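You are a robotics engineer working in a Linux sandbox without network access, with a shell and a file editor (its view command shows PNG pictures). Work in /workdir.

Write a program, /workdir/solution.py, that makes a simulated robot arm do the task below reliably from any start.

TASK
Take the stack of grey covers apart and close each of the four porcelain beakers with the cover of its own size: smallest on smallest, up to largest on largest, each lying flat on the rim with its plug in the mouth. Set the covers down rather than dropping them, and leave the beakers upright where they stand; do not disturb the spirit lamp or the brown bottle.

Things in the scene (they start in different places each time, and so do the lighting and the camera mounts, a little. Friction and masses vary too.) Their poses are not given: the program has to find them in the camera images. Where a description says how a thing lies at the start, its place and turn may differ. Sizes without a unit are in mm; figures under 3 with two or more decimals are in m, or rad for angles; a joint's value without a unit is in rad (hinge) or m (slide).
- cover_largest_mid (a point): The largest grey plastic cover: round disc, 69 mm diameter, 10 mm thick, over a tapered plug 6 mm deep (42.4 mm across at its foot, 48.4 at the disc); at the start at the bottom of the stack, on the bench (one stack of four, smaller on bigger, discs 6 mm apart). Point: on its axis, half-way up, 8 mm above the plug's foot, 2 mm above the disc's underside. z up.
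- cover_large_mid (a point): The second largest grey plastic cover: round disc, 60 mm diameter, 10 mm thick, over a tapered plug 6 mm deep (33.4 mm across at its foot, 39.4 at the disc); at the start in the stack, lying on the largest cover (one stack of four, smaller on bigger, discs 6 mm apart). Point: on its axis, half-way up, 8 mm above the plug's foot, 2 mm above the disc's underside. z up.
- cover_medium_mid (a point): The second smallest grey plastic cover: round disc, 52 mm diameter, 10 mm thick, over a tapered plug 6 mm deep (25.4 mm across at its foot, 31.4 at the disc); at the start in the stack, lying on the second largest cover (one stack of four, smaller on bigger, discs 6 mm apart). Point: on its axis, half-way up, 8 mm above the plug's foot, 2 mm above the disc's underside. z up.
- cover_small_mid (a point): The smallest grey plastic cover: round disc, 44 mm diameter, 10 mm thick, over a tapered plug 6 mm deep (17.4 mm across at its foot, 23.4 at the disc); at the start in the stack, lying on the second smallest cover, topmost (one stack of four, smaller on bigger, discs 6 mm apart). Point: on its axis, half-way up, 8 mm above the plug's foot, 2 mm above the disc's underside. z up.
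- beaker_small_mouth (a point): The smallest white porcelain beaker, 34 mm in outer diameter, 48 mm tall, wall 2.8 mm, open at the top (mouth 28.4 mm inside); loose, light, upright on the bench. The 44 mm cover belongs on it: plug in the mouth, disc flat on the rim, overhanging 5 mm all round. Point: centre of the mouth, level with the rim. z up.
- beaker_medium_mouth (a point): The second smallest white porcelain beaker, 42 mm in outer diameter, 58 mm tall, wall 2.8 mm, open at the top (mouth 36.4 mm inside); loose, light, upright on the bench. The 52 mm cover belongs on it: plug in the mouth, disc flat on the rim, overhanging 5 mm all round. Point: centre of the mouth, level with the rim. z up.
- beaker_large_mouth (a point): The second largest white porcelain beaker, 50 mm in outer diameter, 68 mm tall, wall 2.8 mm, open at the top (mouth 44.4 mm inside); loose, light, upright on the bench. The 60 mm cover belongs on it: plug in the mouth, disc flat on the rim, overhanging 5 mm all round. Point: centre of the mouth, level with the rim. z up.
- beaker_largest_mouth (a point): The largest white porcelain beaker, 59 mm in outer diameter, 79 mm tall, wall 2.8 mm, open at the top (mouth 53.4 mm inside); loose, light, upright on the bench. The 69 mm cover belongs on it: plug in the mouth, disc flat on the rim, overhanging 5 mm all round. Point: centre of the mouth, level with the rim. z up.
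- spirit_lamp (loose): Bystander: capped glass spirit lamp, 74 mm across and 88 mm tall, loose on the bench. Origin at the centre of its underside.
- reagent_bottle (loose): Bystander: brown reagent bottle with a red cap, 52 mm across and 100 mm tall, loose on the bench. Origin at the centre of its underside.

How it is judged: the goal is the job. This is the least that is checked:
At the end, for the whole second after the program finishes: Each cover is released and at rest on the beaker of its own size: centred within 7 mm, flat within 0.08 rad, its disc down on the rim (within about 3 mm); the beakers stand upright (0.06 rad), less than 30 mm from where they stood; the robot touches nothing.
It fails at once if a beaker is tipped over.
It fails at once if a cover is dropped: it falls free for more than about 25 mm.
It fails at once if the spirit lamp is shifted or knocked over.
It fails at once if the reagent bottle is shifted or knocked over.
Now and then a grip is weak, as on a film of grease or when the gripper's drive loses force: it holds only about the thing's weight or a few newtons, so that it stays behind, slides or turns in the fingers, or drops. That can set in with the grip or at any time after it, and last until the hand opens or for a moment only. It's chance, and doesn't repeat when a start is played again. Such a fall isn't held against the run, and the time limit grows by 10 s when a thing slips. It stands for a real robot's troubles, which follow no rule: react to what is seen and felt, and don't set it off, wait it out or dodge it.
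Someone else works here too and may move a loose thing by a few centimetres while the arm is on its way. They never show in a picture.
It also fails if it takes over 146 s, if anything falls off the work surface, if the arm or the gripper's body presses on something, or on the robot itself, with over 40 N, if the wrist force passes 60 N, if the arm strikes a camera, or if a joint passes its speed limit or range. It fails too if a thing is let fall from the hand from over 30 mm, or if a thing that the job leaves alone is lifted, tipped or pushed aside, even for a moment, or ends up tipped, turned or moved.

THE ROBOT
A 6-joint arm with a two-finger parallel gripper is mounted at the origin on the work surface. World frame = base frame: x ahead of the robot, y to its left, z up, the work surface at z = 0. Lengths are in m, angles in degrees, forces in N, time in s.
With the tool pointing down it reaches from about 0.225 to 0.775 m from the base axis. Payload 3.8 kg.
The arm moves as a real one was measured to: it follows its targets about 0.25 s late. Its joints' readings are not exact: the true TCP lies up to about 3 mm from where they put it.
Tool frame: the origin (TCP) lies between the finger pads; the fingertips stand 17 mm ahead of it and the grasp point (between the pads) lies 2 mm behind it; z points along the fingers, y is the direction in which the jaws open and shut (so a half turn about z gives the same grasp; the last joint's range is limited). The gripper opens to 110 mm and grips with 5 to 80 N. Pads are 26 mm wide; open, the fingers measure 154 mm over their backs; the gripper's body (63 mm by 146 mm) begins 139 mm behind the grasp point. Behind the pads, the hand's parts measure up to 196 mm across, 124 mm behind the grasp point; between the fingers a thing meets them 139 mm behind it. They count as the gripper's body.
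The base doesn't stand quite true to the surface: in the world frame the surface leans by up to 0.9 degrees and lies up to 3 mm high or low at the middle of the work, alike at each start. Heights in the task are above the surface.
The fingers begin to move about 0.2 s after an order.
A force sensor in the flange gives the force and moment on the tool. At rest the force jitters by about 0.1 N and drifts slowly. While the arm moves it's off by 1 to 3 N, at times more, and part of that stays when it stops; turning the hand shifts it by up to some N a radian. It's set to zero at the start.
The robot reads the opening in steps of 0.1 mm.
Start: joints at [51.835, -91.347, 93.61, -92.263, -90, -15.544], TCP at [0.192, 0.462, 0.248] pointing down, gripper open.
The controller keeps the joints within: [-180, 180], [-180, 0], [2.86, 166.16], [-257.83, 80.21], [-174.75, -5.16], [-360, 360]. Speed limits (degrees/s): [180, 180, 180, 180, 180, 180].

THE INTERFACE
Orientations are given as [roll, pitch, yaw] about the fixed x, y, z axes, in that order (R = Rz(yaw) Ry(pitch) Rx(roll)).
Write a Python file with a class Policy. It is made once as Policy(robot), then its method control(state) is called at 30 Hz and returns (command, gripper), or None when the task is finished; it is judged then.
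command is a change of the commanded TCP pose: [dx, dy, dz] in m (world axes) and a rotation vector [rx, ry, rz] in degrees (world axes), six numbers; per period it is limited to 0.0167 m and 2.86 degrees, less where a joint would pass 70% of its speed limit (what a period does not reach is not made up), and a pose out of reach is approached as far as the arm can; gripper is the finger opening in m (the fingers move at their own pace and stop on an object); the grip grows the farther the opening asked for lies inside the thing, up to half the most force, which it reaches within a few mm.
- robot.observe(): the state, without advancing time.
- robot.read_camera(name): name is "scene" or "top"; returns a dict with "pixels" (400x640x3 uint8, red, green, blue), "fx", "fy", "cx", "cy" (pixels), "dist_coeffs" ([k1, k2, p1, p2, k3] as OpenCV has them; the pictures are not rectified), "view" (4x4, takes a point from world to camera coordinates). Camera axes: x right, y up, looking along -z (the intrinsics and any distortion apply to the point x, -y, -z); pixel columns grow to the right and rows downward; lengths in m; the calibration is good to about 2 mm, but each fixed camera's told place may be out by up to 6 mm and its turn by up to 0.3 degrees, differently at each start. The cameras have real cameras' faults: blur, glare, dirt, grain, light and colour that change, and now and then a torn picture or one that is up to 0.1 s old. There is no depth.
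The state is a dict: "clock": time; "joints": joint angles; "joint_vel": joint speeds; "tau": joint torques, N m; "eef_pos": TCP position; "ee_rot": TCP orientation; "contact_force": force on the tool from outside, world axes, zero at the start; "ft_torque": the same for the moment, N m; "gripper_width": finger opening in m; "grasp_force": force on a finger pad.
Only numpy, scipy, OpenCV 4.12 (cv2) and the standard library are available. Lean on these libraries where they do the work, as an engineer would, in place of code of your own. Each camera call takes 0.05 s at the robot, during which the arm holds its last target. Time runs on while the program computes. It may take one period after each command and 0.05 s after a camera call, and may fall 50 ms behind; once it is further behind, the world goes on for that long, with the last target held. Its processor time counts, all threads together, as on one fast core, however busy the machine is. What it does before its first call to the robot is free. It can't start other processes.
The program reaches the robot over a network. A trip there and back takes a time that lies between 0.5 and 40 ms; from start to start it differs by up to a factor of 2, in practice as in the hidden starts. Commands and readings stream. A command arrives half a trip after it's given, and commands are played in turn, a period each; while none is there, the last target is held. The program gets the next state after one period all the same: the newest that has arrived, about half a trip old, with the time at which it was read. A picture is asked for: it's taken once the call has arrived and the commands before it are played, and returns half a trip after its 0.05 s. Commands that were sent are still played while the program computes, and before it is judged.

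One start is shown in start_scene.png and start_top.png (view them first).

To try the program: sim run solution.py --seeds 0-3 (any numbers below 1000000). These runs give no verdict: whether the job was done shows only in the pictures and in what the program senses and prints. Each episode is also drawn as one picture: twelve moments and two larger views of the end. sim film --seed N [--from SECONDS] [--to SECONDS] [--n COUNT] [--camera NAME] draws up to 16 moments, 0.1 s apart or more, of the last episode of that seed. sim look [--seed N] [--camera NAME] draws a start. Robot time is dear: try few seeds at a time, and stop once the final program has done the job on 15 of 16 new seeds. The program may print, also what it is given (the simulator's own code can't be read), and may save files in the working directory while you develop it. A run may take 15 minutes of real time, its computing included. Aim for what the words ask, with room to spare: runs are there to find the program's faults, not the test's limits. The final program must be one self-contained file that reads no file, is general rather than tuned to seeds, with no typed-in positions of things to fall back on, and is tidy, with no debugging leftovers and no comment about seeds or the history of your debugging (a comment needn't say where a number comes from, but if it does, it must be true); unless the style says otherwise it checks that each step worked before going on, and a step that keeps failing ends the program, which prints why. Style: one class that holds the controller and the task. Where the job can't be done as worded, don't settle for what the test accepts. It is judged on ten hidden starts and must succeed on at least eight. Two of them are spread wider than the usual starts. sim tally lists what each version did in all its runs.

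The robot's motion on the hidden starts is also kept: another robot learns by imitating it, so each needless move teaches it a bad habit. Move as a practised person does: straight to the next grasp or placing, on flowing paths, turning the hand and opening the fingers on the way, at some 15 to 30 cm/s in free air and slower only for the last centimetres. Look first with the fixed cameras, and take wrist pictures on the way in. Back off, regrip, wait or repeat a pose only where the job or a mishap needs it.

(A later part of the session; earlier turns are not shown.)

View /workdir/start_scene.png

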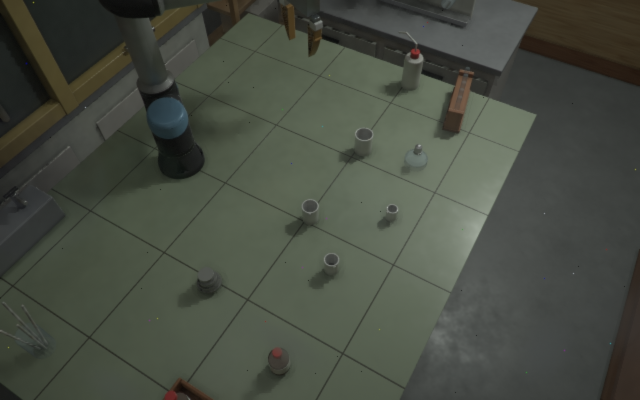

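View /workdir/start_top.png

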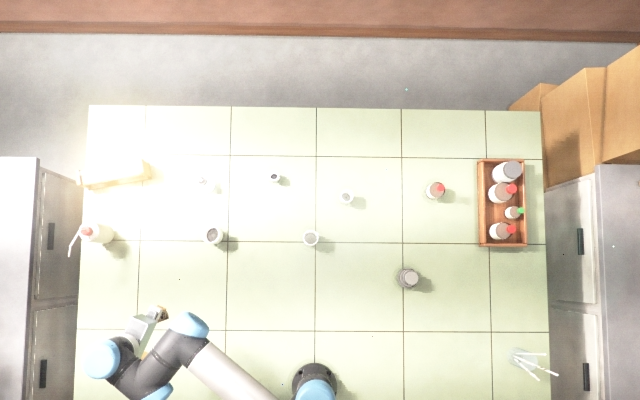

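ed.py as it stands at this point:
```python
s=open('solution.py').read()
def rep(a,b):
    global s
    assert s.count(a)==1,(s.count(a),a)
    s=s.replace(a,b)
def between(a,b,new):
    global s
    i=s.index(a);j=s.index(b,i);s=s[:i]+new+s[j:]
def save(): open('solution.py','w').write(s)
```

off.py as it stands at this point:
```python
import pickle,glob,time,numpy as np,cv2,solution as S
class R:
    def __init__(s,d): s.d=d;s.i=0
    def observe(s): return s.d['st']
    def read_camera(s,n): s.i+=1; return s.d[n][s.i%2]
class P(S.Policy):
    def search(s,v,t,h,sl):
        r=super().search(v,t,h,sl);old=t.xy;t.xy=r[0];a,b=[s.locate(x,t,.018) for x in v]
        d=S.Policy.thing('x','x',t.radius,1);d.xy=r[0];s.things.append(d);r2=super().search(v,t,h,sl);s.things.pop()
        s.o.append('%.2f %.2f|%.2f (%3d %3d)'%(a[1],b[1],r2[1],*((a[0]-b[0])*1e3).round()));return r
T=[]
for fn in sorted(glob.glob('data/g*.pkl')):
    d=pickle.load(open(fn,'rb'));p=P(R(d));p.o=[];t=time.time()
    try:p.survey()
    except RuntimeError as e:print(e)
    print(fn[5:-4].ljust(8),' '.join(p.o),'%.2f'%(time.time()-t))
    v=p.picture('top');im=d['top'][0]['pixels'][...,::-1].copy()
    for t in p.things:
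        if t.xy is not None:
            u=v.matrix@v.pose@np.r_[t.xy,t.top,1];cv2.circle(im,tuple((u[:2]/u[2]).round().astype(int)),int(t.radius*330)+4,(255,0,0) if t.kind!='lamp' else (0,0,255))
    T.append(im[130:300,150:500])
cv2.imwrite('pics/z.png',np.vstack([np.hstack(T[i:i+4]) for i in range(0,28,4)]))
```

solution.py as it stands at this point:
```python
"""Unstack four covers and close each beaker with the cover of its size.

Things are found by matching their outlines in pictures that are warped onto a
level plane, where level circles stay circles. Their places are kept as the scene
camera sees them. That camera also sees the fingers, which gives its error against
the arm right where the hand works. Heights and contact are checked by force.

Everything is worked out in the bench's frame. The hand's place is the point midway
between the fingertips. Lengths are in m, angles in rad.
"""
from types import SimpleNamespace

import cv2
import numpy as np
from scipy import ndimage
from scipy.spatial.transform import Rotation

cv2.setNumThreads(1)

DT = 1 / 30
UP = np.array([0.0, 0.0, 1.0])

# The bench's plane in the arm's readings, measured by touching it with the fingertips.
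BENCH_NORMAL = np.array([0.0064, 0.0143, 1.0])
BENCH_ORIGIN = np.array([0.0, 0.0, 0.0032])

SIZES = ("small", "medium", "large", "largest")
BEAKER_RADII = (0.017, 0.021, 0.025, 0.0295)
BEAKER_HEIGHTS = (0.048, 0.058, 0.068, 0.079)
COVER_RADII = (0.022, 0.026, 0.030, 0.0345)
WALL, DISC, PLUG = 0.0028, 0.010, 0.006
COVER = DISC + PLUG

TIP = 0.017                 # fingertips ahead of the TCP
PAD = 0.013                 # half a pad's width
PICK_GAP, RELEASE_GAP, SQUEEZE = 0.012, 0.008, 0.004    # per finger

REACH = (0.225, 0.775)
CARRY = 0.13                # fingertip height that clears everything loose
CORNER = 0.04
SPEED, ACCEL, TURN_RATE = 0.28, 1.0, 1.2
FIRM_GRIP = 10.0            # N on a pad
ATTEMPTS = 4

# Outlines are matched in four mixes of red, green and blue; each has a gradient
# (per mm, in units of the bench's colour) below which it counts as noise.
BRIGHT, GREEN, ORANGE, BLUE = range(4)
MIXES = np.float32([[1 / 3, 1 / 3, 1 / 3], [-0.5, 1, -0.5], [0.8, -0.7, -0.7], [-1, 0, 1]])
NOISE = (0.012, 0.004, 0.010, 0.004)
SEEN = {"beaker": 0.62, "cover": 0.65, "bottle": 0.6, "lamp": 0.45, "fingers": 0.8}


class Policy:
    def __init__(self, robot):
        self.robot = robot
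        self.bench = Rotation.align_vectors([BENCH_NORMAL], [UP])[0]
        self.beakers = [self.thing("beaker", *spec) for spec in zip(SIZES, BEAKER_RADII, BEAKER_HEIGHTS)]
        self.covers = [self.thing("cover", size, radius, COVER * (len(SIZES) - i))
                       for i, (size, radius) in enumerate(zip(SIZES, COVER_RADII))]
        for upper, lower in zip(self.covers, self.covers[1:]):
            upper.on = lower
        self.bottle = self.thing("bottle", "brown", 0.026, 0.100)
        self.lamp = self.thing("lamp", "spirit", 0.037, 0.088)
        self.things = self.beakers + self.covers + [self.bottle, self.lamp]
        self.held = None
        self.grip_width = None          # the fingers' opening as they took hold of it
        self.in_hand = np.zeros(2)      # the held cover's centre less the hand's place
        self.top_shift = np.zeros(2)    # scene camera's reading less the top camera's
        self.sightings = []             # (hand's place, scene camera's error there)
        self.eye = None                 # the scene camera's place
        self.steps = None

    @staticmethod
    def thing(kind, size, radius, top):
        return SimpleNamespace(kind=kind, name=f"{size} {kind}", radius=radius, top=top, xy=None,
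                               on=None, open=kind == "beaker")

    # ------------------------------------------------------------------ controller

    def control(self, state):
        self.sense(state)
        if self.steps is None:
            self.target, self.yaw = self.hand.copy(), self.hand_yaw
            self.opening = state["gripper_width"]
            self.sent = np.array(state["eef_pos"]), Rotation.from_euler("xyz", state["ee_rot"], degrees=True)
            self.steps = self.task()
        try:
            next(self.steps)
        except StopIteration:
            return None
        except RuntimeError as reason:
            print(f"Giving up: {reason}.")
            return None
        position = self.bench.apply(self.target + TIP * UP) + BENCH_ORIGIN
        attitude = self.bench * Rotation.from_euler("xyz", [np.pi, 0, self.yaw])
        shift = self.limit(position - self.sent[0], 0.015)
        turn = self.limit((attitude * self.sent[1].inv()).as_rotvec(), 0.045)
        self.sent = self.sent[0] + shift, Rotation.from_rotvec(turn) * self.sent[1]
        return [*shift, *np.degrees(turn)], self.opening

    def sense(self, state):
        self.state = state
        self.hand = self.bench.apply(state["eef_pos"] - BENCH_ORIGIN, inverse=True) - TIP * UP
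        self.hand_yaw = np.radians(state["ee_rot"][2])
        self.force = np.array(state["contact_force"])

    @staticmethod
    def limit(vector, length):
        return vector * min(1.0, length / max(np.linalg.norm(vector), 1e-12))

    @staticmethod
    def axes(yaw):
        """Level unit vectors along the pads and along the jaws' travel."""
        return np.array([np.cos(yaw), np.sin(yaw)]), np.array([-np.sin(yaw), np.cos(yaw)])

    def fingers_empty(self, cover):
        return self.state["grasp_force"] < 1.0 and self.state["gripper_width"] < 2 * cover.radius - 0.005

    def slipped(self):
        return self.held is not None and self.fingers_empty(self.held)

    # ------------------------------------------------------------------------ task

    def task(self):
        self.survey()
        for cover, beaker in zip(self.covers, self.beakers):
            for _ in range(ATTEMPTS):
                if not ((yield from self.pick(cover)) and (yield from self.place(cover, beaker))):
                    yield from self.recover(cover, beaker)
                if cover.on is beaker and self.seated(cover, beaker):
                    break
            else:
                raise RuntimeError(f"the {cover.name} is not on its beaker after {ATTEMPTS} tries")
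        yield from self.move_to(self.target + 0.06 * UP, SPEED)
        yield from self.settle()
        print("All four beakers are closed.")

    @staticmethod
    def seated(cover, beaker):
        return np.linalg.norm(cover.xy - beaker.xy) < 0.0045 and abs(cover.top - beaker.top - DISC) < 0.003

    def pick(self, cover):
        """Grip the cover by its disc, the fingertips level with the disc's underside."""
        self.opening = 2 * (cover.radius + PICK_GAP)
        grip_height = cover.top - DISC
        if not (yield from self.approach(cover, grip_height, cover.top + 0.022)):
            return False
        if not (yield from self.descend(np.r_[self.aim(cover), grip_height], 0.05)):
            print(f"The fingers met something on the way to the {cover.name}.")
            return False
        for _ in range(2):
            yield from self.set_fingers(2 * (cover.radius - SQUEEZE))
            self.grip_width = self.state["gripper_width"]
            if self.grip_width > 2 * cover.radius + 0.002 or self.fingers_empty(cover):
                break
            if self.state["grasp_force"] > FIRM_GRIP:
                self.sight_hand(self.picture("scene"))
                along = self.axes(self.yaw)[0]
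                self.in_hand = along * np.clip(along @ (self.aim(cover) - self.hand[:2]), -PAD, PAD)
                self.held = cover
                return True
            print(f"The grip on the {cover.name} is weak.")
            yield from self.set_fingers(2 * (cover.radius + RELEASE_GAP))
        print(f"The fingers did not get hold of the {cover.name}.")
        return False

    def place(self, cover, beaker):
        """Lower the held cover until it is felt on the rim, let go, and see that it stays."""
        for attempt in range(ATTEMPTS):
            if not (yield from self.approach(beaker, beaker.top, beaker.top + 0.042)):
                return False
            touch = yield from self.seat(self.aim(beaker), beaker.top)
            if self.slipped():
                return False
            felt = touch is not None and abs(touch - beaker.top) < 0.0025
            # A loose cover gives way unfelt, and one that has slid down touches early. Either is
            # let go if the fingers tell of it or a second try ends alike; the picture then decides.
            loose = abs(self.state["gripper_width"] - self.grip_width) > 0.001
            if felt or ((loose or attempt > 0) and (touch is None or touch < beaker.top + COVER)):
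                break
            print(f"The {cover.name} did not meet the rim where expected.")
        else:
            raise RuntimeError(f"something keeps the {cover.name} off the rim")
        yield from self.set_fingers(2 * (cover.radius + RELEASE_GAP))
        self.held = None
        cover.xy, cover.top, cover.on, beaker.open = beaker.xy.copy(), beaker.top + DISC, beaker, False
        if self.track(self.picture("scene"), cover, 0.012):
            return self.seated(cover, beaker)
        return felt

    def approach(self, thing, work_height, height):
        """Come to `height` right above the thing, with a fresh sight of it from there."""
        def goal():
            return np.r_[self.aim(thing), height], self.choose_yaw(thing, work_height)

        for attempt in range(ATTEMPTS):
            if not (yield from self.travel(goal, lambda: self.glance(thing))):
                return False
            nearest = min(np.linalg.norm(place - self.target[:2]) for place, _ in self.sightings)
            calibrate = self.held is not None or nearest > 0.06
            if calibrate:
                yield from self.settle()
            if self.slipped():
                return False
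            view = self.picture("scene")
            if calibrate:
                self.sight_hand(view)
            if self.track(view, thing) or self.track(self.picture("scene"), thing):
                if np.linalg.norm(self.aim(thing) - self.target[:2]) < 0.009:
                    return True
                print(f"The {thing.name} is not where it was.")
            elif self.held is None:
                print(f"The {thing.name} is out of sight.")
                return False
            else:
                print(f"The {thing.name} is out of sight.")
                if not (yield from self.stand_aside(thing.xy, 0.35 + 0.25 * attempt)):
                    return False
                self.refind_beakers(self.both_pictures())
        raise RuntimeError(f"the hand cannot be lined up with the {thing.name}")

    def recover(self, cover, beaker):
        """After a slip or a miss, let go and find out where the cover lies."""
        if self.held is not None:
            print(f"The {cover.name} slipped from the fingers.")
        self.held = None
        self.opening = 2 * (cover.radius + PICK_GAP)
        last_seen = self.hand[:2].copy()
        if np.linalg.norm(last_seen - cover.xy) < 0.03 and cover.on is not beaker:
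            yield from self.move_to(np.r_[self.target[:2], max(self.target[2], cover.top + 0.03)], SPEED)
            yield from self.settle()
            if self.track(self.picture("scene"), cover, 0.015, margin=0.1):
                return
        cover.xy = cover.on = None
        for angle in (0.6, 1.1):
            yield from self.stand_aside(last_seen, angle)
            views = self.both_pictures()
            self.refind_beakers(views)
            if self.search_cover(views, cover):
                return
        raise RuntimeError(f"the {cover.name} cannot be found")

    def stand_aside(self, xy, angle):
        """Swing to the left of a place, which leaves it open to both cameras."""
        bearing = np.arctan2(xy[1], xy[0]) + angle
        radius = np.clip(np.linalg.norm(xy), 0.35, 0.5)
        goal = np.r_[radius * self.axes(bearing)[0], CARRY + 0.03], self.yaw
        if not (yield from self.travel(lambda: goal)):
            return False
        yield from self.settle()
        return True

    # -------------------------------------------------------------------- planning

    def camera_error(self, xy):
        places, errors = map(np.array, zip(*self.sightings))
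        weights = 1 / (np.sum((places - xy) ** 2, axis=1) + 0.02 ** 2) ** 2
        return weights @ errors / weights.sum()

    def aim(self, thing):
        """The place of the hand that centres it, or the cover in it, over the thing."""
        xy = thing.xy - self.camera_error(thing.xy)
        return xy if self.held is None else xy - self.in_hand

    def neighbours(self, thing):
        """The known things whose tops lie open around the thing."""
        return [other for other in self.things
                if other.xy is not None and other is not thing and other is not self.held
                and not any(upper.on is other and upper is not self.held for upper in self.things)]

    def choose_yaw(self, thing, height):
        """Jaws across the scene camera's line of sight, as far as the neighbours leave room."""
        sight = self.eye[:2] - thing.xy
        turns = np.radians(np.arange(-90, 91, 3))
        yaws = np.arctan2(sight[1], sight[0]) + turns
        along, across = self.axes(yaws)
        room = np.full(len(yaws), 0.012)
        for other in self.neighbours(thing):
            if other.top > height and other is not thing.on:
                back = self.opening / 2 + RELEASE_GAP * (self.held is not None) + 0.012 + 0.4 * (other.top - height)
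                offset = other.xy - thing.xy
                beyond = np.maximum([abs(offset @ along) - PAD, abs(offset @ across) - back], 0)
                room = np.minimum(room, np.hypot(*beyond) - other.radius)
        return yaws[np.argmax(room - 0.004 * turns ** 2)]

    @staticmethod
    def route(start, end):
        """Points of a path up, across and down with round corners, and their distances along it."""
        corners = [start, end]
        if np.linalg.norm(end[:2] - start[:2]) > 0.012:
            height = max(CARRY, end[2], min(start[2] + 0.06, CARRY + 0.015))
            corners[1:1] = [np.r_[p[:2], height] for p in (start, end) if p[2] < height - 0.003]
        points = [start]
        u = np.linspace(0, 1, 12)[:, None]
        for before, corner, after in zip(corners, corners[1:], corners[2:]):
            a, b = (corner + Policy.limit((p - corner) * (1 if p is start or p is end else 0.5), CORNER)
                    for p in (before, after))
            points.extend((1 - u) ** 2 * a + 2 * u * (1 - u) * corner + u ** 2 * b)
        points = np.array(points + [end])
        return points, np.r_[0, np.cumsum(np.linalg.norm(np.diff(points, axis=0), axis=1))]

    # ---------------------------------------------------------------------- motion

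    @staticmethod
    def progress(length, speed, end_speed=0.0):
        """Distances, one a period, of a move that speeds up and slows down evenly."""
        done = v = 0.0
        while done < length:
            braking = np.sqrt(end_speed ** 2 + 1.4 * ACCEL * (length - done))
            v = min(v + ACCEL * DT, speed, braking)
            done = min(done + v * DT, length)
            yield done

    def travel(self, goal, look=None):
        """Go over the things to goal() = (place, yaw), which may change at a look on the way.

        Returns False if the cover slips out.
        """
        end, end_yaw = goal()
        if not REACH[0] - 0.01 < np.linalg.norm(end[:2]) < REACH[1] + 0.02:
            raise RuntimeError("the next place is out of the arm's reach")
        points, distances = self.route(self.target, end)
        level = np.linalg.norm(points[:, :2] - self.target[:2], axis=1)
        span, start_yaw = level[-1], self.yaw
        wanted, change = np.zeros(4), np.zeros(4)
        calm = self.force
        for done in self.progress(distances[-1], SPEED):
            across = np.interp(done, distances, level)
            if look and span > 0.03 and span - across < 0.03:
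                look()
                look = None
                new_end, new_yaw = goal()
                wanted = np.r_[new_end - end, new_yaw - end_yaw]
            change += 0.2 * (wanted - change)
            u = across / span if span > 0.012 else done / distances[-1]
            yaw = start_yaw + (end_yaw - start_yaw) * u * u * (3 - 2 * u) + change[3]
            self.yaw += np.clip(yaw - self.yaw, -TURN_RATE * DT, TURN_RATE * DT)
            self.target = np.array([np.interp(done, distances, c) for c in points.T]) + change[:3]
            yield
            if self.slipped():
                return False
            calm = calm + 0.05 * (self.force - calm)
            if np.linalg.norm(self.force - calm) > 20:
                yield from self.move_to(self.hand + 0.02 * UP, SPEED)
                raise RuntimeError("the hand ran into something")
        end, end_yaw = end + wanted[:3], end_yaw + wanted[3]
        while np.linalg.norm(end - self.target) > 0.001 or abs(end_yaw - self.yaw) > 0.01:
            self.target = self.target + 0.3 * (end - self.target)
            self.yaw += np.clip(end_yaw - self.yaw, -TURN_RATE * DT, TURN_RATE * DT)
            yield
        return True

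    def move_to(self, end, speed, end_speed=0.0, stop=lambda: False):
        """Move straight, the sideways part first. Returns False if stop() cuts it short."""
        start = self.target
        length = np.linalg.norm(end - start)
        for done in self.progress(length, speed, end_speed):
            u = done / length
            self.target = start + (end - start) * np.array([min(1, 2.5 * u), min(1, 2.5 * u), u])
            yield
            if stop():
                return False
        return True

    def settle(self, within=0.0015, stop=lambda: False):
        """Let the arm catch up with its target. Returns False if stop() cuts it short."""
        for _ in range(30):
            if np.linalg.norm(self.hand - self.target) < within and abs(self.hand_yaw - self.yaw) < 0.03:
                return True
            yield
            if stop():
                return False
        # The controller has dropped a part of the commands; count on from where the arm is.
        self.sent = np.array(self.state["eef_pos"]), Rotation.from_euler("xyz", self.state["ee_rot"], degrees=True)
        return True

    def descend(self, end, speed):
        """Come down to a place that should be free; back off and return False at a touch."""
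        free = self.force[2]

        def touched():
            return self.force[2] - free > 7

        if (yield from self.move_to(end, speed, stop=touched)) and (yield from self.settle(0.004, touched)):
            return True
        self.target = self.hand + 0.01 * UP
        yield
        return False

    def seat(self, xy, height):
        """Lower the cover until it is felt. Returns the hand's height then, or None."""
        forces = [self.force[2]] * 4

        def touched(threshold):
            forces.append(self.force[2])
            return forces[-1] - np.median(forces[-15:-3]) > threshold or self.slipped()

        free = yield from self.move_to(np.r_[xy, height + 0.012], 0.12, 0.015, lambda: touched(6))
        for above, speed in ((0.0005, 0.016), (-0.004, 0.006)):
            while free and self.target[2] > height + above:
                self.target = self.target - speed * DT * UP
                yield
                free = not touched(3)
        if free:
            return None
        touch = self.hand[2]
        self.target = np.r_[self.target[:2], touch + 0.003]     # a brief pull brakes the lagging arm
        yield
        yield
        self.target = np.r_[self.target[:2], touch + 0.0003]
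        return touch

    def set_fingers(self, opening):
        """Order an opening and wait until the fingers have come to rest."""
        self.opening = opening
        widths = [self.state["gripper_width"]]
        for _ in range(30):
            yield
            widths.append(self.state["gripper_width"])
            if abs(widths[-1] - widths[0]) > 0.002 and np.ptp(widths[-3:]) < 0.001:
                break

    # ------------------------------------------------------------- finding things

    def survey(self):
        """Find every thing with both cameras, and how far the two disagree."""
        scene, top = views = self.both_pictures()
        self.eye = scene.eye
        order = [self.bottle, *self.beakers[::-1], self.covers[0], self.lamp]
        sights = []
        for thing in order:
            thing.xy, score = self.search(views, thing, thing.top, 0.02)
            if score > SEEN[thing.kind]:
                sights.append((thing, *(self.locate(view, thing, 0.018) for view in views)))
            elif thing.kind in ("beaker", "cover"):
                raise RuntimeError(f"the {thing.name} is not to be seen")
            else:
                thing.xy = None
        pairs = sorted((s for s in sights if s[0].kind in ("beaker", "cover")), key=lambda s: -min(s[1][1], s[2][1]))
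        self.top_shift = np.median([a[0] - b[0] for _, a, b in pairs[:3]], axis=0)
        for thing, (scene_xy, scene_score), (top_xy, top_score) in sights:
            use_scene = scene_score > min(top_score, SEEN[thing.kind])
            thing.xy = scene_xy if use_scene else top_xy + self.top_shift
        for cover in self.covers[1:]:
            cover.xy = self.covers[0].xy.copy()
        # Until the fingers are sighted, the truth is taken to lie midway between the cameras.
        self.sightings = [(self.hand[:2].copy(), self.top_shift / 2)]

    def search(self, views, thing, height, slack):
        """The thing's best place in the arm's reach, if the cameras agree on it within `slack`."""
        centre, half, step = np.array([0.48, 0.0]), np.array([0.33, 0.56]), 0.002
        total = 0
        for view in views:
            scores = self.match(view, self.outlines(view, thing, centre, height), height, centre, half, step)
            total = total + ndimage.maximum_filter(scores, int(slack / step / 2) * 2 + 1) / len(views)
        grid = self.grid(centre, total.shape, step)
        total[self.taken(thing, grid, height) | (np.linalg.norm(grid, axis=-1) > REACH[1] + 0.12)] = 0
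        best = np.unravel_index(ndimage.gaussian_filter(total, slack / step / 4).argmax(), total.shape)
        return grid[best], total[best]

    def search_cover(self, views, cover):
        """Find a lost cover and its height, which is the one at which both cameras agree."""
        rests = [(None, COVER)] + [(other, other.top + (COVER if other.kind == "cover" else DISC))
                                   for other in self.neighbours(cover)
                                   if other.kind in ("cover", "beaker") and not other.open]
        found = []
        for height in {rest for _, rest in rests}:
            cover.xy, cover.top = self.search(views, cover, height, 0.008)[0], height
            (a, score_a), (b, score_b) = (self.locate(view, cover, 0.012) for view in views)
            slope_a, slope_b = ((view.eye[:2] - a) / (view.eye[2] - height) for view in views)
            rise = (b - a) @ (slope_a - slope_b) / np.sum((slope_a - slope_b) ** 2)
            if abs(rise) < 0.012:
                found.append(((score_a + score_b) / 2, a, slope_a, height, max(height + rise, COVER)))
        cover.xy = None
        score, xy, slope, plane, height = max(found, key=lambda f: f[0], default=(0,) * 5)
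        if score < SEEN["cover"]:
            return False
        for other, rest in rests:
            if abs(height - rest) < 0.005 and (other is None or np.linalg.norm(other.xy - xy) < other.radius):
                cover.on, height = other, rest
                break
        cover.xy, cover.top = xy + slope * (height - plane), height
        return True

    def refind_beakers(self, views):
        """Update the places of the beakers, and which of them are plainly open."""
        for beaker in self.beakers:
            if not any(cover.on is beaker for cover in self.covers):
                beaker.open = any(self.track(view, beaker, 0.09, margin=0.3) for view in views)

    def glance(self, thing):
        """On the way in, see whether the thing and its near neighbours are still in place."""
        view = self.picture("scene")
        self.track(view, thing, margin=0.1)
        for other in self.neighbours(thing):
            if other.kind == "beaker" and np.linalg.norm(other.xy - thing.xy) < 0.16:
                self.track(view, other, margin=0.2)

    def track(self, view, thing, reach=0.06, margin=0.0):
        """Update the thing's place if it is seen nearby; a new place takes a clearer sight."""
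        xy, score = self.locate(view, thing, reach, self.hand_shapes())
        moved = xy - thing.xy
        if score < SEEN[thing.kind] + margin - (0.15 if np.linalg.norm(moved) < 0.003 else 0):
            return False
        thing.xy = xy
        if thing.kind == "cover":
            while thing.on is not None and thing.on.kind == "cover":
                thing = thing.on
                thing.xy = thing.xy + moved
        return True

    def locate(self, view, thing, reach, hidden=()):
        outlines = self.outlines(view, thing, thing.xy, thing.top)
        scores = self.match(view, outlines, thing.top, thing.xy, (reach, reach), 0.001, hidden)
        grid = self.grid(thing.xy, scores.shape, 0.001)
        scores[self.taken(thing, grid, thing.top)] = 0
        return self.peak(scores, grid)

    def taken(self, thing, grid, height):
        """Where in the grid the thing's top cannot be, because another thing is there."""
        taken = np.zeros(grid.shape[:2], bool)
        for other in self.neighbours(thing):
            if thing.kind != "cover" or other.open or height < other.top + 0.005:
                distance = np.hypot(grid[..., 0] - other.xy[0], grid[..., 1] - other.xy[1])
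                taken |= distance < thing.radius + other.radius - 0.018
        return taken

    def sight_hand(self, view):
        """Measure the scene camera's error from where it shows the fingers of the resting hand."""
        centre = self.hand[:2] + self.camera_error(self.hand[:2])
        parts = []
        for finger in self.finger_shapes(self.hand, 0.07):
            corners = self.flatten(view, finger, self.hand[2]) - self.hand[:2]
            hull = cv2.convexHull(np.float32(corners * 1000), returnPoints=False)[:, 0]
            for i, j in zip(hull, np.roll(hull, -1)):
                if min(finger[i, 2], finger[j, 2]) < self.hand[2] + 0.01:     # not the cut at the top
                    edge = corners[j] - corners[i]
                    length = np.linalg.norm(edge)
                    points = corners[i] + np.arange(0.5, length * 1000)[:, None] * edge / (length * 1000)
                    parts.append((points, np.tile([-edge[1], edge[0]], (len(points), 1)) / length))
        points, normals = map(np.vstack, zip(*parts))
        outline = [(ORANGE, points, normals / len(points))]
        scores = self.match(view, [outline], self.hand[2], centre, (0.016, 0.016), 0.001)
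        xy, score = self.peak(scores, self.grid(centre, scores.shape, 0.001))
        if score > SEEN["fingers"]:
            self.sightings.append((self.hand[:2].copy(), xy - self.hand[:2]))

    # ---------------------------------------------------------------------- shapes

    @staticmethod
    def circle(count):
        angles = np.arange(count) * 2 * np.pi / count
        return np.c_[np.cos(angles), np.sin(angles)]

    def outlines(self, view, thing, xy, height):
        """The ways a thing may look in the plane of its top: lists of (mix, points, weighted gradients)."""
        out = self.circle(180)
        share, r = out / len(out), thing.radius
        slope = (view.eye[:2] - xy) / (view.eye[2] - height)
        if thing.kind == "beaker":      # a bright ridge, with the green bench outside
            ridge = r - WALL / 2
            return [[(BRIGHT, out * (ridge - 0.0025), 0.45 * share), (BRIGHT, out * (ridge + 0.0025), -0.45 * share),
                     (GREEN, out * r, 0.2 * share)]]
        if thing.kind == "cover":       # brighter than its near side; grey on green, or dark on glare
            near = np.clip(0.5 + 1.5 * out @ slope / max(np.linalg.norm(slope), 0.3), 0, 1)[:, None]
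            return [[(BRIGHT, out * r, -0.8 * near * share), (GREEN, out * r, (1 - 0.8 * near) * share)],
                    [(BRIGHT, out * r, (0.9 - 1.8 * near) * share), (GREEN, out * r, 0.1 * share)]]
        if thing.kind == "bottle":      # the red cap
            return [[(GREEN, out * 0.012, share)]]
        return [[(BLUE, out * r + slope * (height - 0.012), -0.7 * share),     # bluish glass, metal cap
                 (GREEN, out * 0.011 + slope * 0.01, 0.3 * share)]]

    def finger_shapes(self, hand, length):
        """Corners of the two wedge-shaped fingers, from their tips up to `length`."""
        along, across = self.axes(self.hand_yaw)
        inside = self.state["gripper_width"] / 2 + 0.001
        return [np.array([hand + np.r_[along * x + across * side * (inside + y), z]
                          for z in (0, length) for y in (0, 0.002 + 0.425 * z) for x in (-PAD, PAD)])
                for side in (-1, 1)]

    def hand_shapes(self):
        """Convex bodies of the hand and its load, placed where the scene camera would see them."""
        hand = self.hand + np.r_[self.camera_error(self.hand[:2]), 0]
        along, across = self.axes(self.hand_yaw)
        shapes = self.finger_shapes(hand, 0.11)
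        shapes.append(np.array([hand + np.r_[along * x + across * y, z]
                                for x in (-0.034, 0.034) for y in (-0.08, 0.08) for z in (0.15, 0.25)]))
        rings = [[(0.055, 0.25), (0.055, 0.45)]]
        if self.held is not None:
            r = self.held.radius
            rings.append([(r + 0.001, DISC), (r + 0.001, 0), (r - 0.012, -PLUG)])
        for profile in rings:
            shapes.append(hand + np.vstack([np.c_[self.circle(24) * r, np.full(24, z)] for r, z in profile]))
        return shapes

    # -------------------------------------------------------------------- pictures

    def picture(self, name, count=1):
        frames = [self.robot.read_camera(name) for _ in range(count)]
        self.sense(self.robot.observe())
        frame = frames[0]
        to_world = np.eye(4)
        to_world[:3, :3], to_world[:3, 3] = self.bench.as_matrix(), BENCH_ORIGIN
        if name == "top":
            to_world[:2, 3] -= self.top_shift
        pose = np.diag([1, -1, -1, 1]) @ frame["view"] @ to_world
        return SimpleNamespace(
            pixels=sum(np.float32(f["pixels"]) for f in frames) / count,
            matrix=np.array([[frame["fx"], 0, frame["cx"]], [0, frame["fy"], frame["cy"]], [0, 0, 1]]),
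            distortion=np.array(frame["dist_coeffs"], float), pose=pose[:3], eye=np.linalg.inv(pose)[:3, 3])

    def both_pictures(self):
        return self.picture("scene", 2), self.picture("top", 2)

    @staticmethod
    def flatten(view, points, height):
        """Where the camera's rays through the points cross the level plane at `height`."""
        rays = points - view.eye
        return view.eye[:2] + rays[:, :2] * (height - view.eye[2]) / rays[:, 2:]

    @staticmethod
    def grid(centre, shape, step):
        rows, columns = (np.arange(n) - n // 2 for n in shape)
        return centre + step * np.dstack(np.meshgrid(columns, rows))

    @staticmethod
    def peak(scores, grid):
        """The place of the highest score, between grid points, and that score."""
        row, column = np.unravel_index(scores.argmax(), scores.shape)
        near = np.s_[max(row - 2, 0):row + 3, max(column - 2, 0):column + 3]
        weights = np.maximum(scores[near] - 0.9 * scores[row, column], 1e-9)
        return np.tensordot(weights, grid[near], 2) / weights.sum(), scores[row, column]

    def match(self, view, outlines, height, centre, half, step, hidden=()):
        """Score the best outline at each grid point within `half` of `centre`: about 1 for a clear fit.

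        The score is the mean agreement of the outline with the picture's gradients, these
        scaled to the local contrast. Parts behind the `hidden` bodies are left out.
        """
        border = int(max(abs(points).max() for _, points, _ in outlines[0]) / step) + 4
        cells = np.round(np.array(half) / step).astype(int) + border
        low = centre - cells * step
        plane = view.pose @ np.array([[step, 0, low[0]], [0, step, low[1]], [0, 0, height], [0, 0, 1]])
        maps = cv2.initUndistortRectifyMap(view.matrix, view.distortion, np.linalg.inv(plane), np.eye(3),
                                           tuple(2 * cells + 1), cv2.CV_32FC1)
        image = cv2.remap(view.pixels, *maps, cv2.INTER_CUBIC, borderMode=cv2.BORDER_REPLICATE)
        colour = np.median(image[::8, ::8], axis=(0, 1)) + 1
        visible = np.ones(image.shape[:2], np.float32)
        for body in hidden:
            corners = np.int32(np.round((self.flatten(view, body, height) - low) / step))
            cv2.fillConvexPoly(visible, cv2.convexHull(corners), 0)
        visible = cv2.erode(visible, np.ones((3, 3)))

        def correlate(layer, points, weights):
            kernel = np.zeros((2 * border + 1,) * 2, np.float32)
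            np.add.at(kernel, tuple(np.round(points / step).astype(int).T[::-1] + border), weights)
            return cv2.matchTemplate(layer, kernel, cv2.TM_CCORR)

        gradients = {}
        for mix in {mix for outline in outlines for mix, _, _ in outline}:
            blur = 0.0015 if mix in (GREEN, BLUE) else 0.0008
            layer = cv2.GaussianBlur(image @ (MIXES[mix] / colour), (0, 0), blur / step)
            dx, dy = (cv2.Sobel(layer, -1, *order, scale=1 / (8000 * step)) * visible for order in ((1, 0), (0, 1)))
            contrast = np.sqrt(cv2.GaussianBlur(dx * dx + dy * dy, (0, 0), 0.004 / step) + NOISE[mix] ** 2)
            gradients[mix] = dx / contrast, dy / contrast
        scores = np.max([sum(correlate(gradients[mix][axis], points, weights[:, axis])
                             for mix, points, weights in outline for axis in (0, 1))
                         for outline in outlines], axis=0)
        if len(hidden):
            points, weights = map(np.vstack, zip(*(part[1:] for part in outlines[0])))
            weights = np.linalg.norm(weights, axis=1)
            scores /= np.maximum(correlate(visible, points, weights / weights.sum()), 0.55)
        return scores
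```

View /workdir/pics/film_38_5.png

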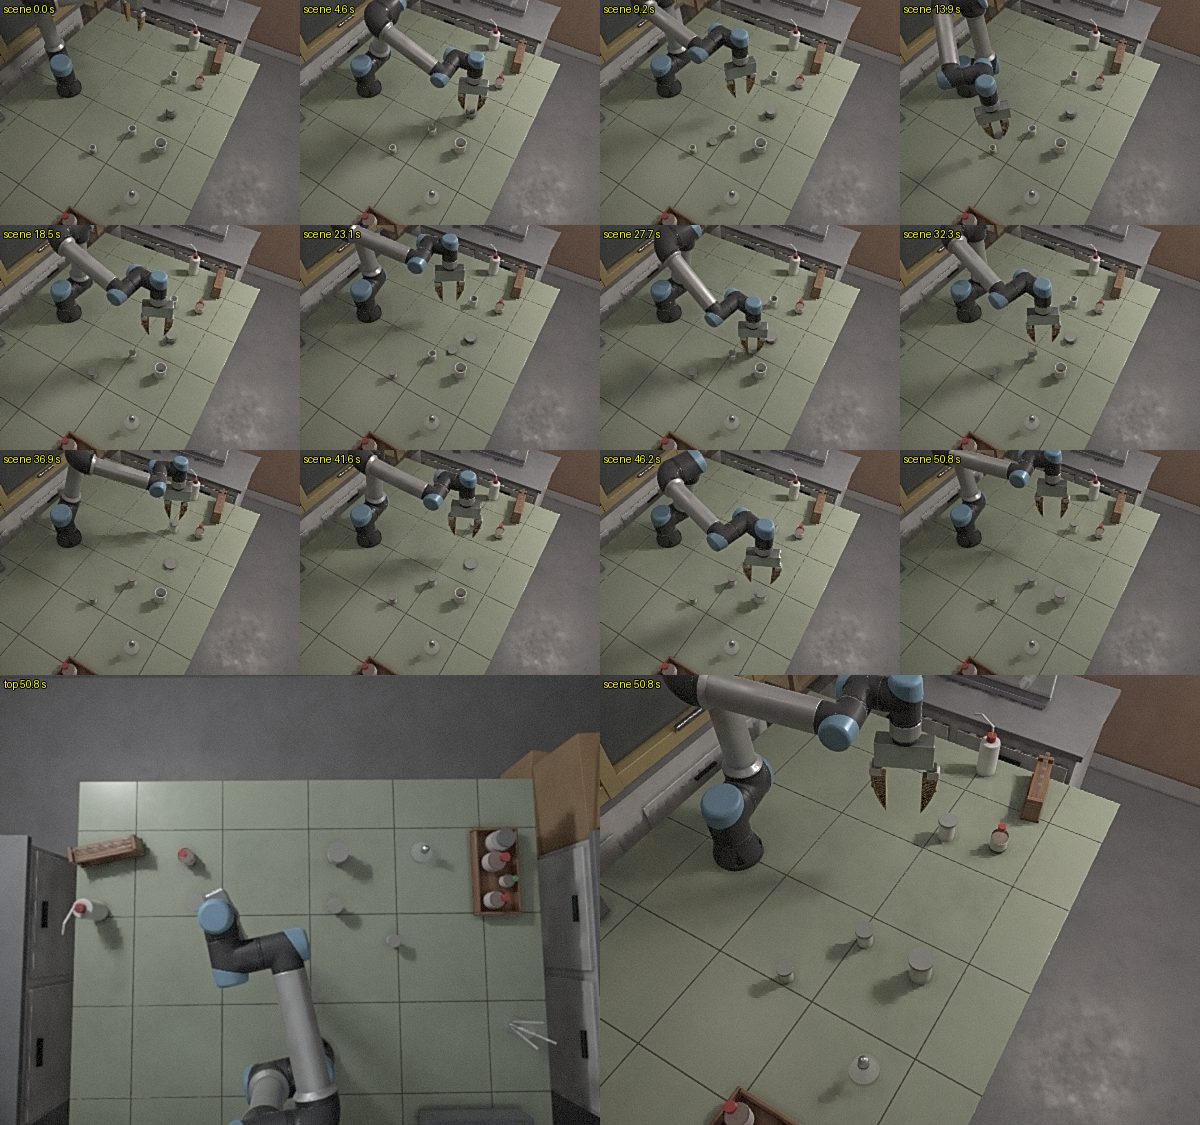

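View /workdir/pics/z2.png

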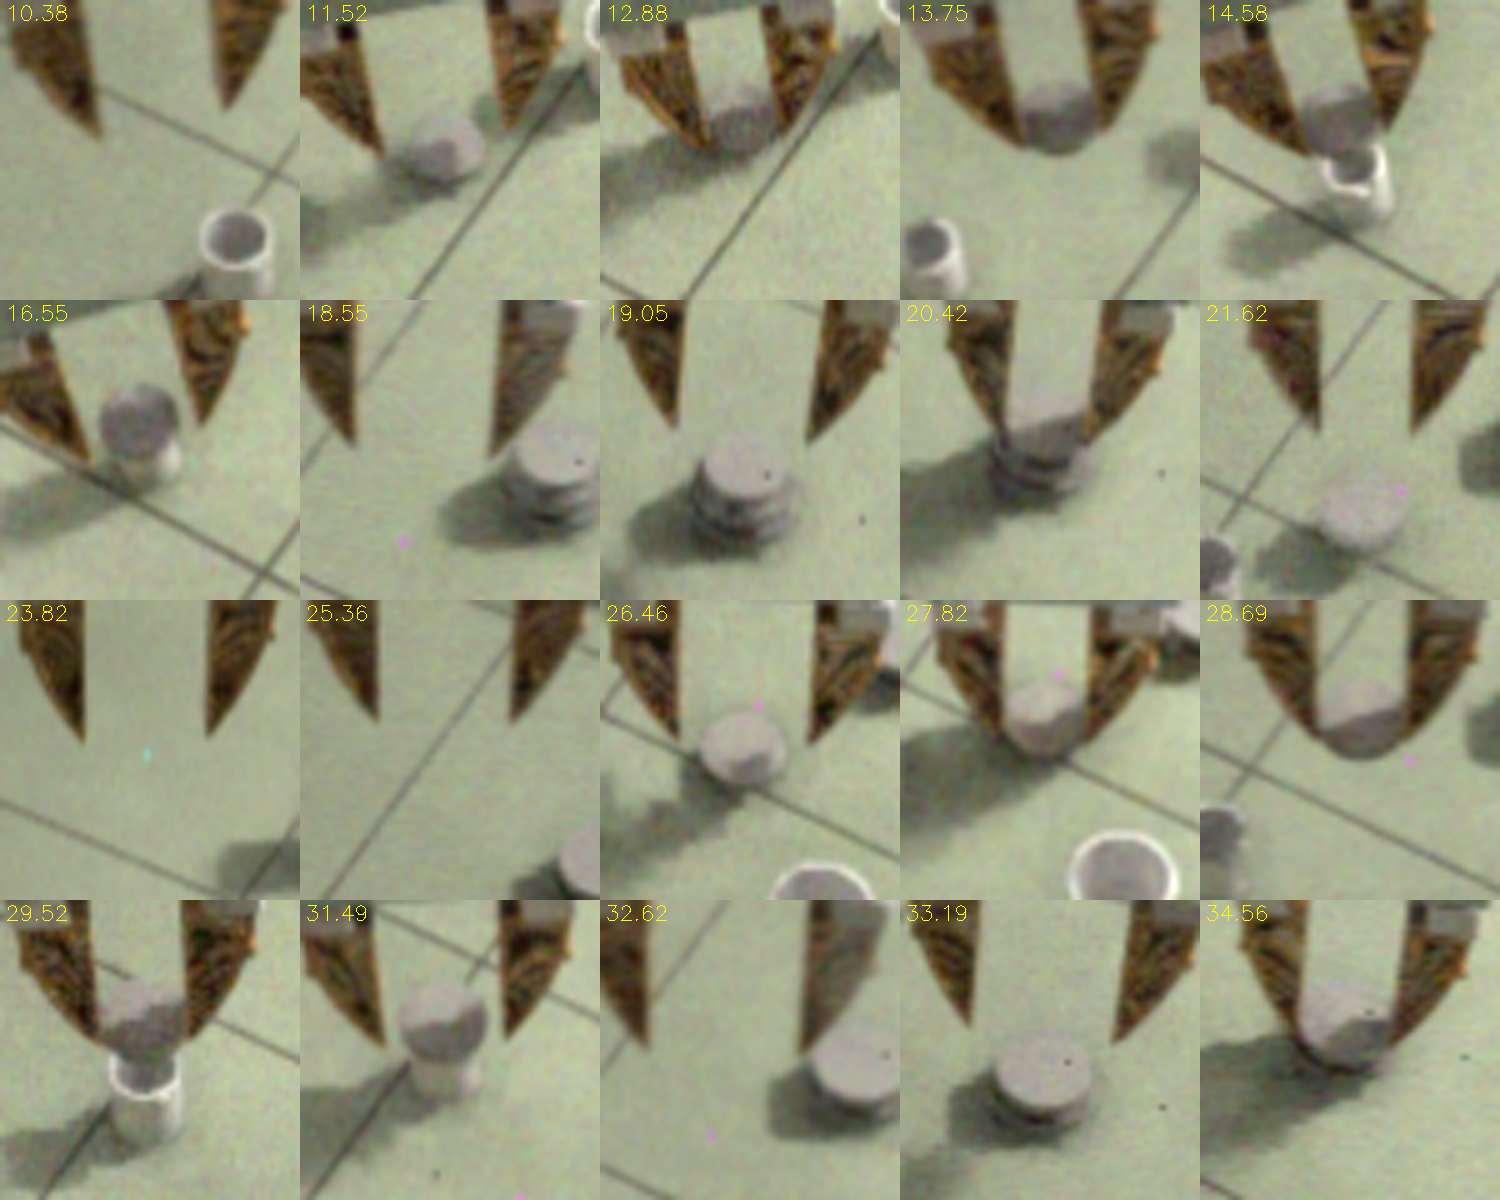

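```bash
cd /workdir; python3 - <<'E'
from ed import *
between('    def task(self)','    def pick','''    def task(self):
        self.survey()
        for cover, beaker in zip(self.covers, self.beakers):
            for _ in range(ATTEMPTS):
                if (yield from self.pick(cover)) and (yield from self.place(cover, beaker)):
                    break
                yield from self.recover(cover, beaker)
                if self.seated(cover, beaker):
                    break
            else:
                raise RuntimeError(f"the {cover.name} is not on its beaker after {ATTEMPTS} tries")
        yield from self.move_to(np.r_[self.target[:2], max(self.target[2], CARRY)], SPEED)
        yield from self.settle(0.005)
        print("All four beakers are closed.")

    @staticmethod
    def seated(cover, beaker, within=0.0035):
        return cover.on is beaker and np.linalg.norm(cover.xy - beaker.xy) < within

''')
between('                self.sight_hand(self.picture("scene"))','                self.held = cover','')
rep('''        self.in_hand = np.zeros(2)      # the held cover's centre less the hand's place
''','')
between('    def aim(','    def neighbours','''    def aim(self, thing):
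        """The thing's place in the arm's readings."""
        return thing.xy - self.camera_error(thing.xy)

''')
rep('''            return self.seated(cover, beaker)
        return felt
''','''            return self.seated(cover, beaker, 0.006) if felt else self.seated(cover, beaker)
        return felt
''')
between('            if self.slipped():\n                return False\n            view =','        raise RuntimeError(f"the hand cannot','''            for _ in range(2):
                view = self.picture("scene")
                calibrate = calibrate and not self.sight_hand(view)
                seen = self.track(view, thing)
                if seen and not calibrate:
                    break
            if self.slipped():
                return False
            if seen and np.linalg.norm(self.aim(thing) - self.target[:2]) < 0.01:
                return True
            print(f"The {thing.name} is not where it was.")
            if not seen:
                if self.held is None or not (yield from self.stand_aside(thing.xy, 0.35 + 0.25 * attempt)):
                    return False
                self.refind_beakers(self.both_pictures())
''')
between('        if self.held is not None:\n            print','            yield from self.move_to(np.r_[self.target[:2], max(self.target[2], cover.top','''        slipped, self.held = self.held is not None, None
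        if slipped:
            print(f"The {cover.name} slipped from the fingers.")
        self.opening = 2 * (cover.radius + PICK_GAP)
        last_seen = self.hand[:2].copy()
        if slipped and np.linalg.norm(last_seen - cover.xy) < 0.03 and cover.on is not beaker:
''')
rep('back = self.opening / 2 + RELEASE_GAP * (self.held is not None) + 0.012 + 0.4 * (other.top - height)','back = thing.radius + 2 * PICK_GAP + WEDGE * (other.top - height)     # of an open finger')
rep('0.002 + 0.425 * z','0.002 + WEDGE * z')
rep("PICK_GAP, RELEASE_GAP,","WEDGE = 0.425               # a finger's gain in thickness per length from its tip\nPICK_GAP, RELEASE_GAP,")
between('        for _ in range(30):\n            if np.linalg.norm(self.hand - self.target)','    def descend','''        for period in range(60):
            if np.linalg.norm(self.hand - self.target) < within and abs(self.hand_yaw - self.yaw) < 0.03:
                return True
            if period == 30:    # the controller has dropped a part of the commands
                self.sent = self.tcp_pose()
            yield
            if stop():
                return False
        raise RuntimeError("the arm does not reach its target")

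''')
rep('''self.sent = np.array(state["eef_pos"]), Rotation.from_euler("xyz", state["ee_rot"], degrees=True)''','self.sent = self.tcp_pose()')
rep('''    @staticmethod
    def limit''','''    def tcp_pose(self):
        return np.array(self.state["eef_pos"]), Rotation.from_euler("xyz", self.state["ee_rot"], degrees=True)

    @staticmethod
    def limit''')
rep('if not any(cover.on is beaker for cover in self.covers):','if not any(cover.on is beaker and cover is not self.held for cover in self.covers):')
rep('''        if score > SEEN["fingers"]:
            self.sightings.append((self.hand[:2].copy(), xy - self.hand[:2]))
''','''        if score < SEEN["fingers"]:
            return False
        self.sightings.append((self.hand[:2].copy(), xy - self.hand[:2]))
        return True
''')
between('        if thing.kind == "cover":       # br','        if thing.kind == "bottle"','''        if thing.kind == "cover":
            near = np.clip(0.5 + 1.5 * out @ slope / max(np.linalg.norm(slope), 0.3), 0, 1)[:, None]
            grey = GREEN, out * r, (1 - 0.8 * near) * share
            lit = [(BRIGHT, out * r, -0.8 * near * share), grey]
            on_glare = [(BRIGHT, out * r, (0.9 - 1.8 * near) * share), (GREEN, out * r, 0.1 * share)]
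            shaded = [(BRIGHT, out * r + slope * DISC / 2, 0.6 * near * share), grey]
            return [lit, on_glare, shaded]
''')
rep('for _, points, _ in outlines[0]) / step) + 4','for outline in outlines for _, points, _ in outline) / step) + 2')
save()
w=open('wrap.txt').read()
w=w.replace("super().sight_hand(v);","r=super().sight_hand(v);").replace("+s.in_hand;",";").replace(",'in_hand',s.in_hand*1e3)",")\n        return r")
open('wrap.txt','w').write(w)
E
cat > chk.py <<'E'
import pickle,glob,numpy as np,solution as S
from types import SimpleNamespace as N
L,V=pickle.load(open('logs/621_129.pkl','rb'))
p=S.Policy(None);p.sightings=[(np.zeros(2),np.zeros(2))]
for st,n,v,h,r in V:
    for t,k,xy in((16.55,0,(.3851,-.2785)),(31.49,1,(.5034,-.0845))):
        if abs(st['clock']-t)<.02:
            p.sense(st);v=N(**v);v.pixels=np.float32(v.pixels);p.sight_hand(v);c=p.covers[k];c.xy=np.array(xy);c.top=S.BEAKER_HEIGHTS[k]+.01;c.on=None
            q,s=p.locate(v,c,.012,p.hand_shapes());print((q-c.xy)*1e3,s);c.xy=None
E
python3 chk.py; python3 off.py | cut -c1-9,134-157 | paste - - - -
cat > move.txt <<'E'

Base2 = Policy
class Policy(Base2):
    rng=np.random.default_rng(); done=set()
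    def shove(s,t):
        s.done.add(t.name); a=s.rng.uniform(0,6.28); d=s.rng.uniform(.02,.05)*np.array([np.cos(a),np.sin(a)])
        t.xy=t.xy+d; s.ev('SHOVE',t.name,d*1e3)
    def approach(s,t,*a):
        s.late=t.name.split()[0] in('medium','largest')
        if t.name not in s.done: s.shove(t)
        return (yield from super().approach(t,*a))
    def glance(s,t):
        if not s.late: super().glance(t)
        s.late=False
E
rm logs/*; cat solution.py wrap.txt move.txt > dev2.py; sim run dev2.py --seeds 6-7; grep -h -v -e hand -e held logs/*.txt
```

```text
[ 0.7959311  -1.50361728] 0.9259175
[ 0.09609248 -1.15753543] 1.0653434
g00       1.22 1.20|0.45 (  0   3	g01       1.24 1.12|0.54 (  7  -9	g02       1.27 1.12|0.47 (-11   2	g03       1.15 1.19|0.54 (-11   8
g04       1.25 1.19|0.53 ( -2   2	g05       1.10 1.18|0.51 ( -3  -3	g06       1.15 1.24|0.49 ( -4   5	g07       1.03 1.07|0.51 (  1   6
g104371   1.19 1.06|0.44 (  9  -4	g158985   1.26 0.97|0.41 (  4   5	g180672   1.30 1.18|0.48 (  5   4	g223823   1.24 1.12|0.52 ( -2   3
g267720   1.14 1.19|0.51 ( -3   7	g312648   1.24 1.18|0.43 (-13  -3	g326559   1.26 1.16|0.52 (  7  -8	g357758   0.97 1.17|0.49 (  1   6
g391201   1.21 1.15|0.45 ( -7  -3	g394082   1.32 1.15|0.44 (  9   3	g431427   1.21 0.97|0.44 (  6  -1	g486322   1.30 1.09|0.49 (  4  -4
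g489562   1.27 0.88|0.56 (  3  -1	g494788   1.13 1.09|0.50 ( -6  -4	g523127   0.96 1.31|0.53 (  3 -13	g524184   1.32 1.10|0.46 ( -9   3
g525664   1.24 1.20|0.43 ( 10  -7	g557284   1.17 0.97|0.37 (  1  -3	g570470   1.13 0.86|0.46 ( -4   5	g587642   1.23 1.25|0.49 (  7  11
seed 6: ran (48.72 s, 1.18 s of it while the program computed)
  peaks (forces smoothed over 0.04 s; joint_speed as a share of its limit): {'wrist_N': 13.24, 'joint_speed': 0.5}
  printed:
    The medium cover is not where it was.
    The medium beaker is not where it was.
    The large cover is not where it was.
    The largest cover is not where it was.
    The largest beaker is not where it was.
    All four beakers are closed.
    log 403_383
seed 7: ran (35.91 s, 0.45 s of it while the program computed)
  peaks (forces smoothed over 0.04 s; joint_speed as a share of its limit): {'wrist_N': 10.46, 'joint_speed': 0.42}
  printed:
    The medium cover is not where it was.
    The medium beaker is not where it was.
    The largest cover is not where it was.
    The largest beaker is not where it was.
    All four beakers are closed.
    log 558_52
seed 6 drawn, picture: /workdir/pics/film_40_6.png
seed 7 drawn, picture: /workdir/pics/film_40_7.png
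2 run
  0.26 survey [2.38 5.51] [ 471.53 -306.5 ] [ 4.3542e+02 -3.9000e-01] [598.6   -6.99] [660.32 225.48] [403.23 383.67] [403.23 383.67] [403.23 383.67] [403.23 383.67] [692.33 386.63] [ 724.78 -388.69]
  0.26 SHOVE small cover [28.77  9.62]
  1.69 track small cover True 1.01 [-28.86  -9.71]
  2.66 track small cover True 0.98 [0.63 0.2 ]
  3.96 SHOVE small beaker [ 14.09 -25.49]
  6.83 track small beaker True 1.36 [-14.06  25.49]
  7.66 track small beaker True 1.13 [1.22 0.46]
  8.86 seat 3.41 corr [0.07 4.11]
  9.39 track small cover True 1.09 [-0.87  1.  ]
  9.39 SHOVE medium cover [-19.94  44.51]
 12.72 track medium cover True 0.93 [ 49.1  -36.06]
 13.19 track medium cover True 0.9 [-0.06  0.46]
 13.69 track medium cover True 0.89 [ 0.02 -0.61]
 15.03 SHOVE medium beaker [-32.12 -15.97]
 17.56 track medium beaker True 1.24 [31.63 16.42]
 17.86 track medium beaker True 1.25 [ 0.22 -0.17]
 18.75 track medium beaker True 1.33 [ 0.07 -0.37]
 20.22 seat 0.2 corr [ 0.21 -0.35]
 20.75 track medium cover True 0.9 [ 0.87 -0.97]
 20.75 SHOVE large cover [-10.33 -22.27]
 22.15 track large cover False 0.51 [0. 0.]
 23.15 track large cover False 0.52 [0. 0.]
 23.22 track large cover False 0.47 [0. 0.]
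 25.62 track large beaker True 1.27 [ 0.14 -0.01]
 25.62 track largest beaker True 1.36 [-0.12 -0.06]
 25.62 search True [0.40302197 0.38212443] 33.38 None
 26.97 track large cover True 1.03 [ 0.09 -0.05]
 27.59 track large cover True 0.97 [-0.21 -0.21]
 28.93 SHOVE large beaker [33.46 18.48]
 30.86 track large beaker True 1.22 [-33.63 -18.42]
 31.73 track large beaker True 1.38 [ 0.25 -0.4 ]
 33.06 seat 1.49 corr [-1.55 -1.72]
 33.59 track large cover True 0.86 [-1.68  1.72]
 33.59 SHOVE largest cover [-25.23 -29.79]
 35.69 track largest cover False 0.54 [0. 0.]
 35.76 track largest cover False 0.53 [0. 0.]
 38.19 track largest beaker True 1.36 [0.03 0.01]
 38.19 search True [0.40168647 0.38283361] 16.0 None
 40.17 track largest cover True 1.0 [ 0.43 -0.18]
 41.50 SHOVE largest beaker [-30.77   1.18]
 43.67 track largest beaker True 1.02 [30.92 -1.49]
 43.83 track largest beaker True 1.05 [-0.11  0.18]
 44.70 track largest beaker True 1.32 [-0.02 -0.33]
 46.17 seat 0.2 corr [-0.07 -0.51]
 46.70 track largest cover True 1.02 [-0.8   1.78]
  0.24 survey [-3.74  5.41] [505.57 295.  ] [688.34 204.48] [525.33 -47.4 ] [ 471.32 -348.24] [558.95  52.67] [558.95  52.67] [558.95  52.67] [558.95  52.67] [ 733.53 -376.05] [704.92 349.28]
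  0.24 SHOVE small cover [-44.7    7.09]
  2.62 track small cover True 1.18 [44.6 -7.1]
  2.62 track large beaker True 1.19 [-0.17  0.08]
  3.59 track small cover True 1.14 [-0.1  -0.05]
  4.89 SHOVE small beaker [ 18.22 -30.92]
  5.96 track small beaker True 0.82 [-18.71  32.12]
  6.86 track small beaker True 1.14 [ 0.53 -0.99]
  8.32 seat 0.14 corr [-1.  -1.4]
  8.82 track small cover True 1.03 [-0.25  0.94]
  8.82 SHOVE medium cover [  8.53 -47.45]
 11.12 track medium cover True 1.22 [-53.65  52.58]
 11.62 track medium cover True 1.08 [-0.13  0.32]
 11.62 track large beaker True 1.39 [0.17 0.07]
 12.12 track medium cover True 1.11 [0.88 0.74]
 13.43 SHOVE medium beaker [ 8.54 23.16]
 15.32 track medium beaker True 0.78 [ -8.74 -22.96]
 16.43 track medium beaker True 1.16 [ 0.27 -0.4 ]
 17.89 seat 0.19 corr [ 0.32 -1.11]
 18.39 track medium cover True 0.89 [-0.16  0.04]
 18.39 SHOVE large cover [21.61 16.68]
 19.19 track large cover True 0.93 [-14.05 -60.  ]
 19.19 track large beaker True 1.44 [-0.16 -0.02]
 19.82 track large cover True 1.12 [ 0.06 -2.95]
 21.12 SHOVE large beaker [-15.67 -15.28]
 21.96 track large beaker True 1.07 [15.54 15.33]
 22.73 track large beaker True 1.35 [ 0.63 -0.48]
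 24.19 seat 0.18 corr [1.52 0.42]
 24.69 track large cover True 1.13 [-0.22  0.11]
 24.69 SHOVE largest cover [ 3.35 38.2 ]
 25.93 track largest cover True 1.17 [ 19.6  -22.45]
 26.96 track largest cover True 1.17 [-0.11 -0.09]
 28.26 SHOVE largest beaker [48.94  7.17]
 30.86 track largest beaker True 0.94 [-48.63  -7.42]
 31.16 track largest beaker True 0.92 [-0.06 -0.  ]
 31.96 track largest beaker True 0.94 [0.72 0.92]
 33.39 seat 0.35 corr [0.72 1.16]
 33.89 track largest cover True 1.08 [ 0.45 -1.33]
```

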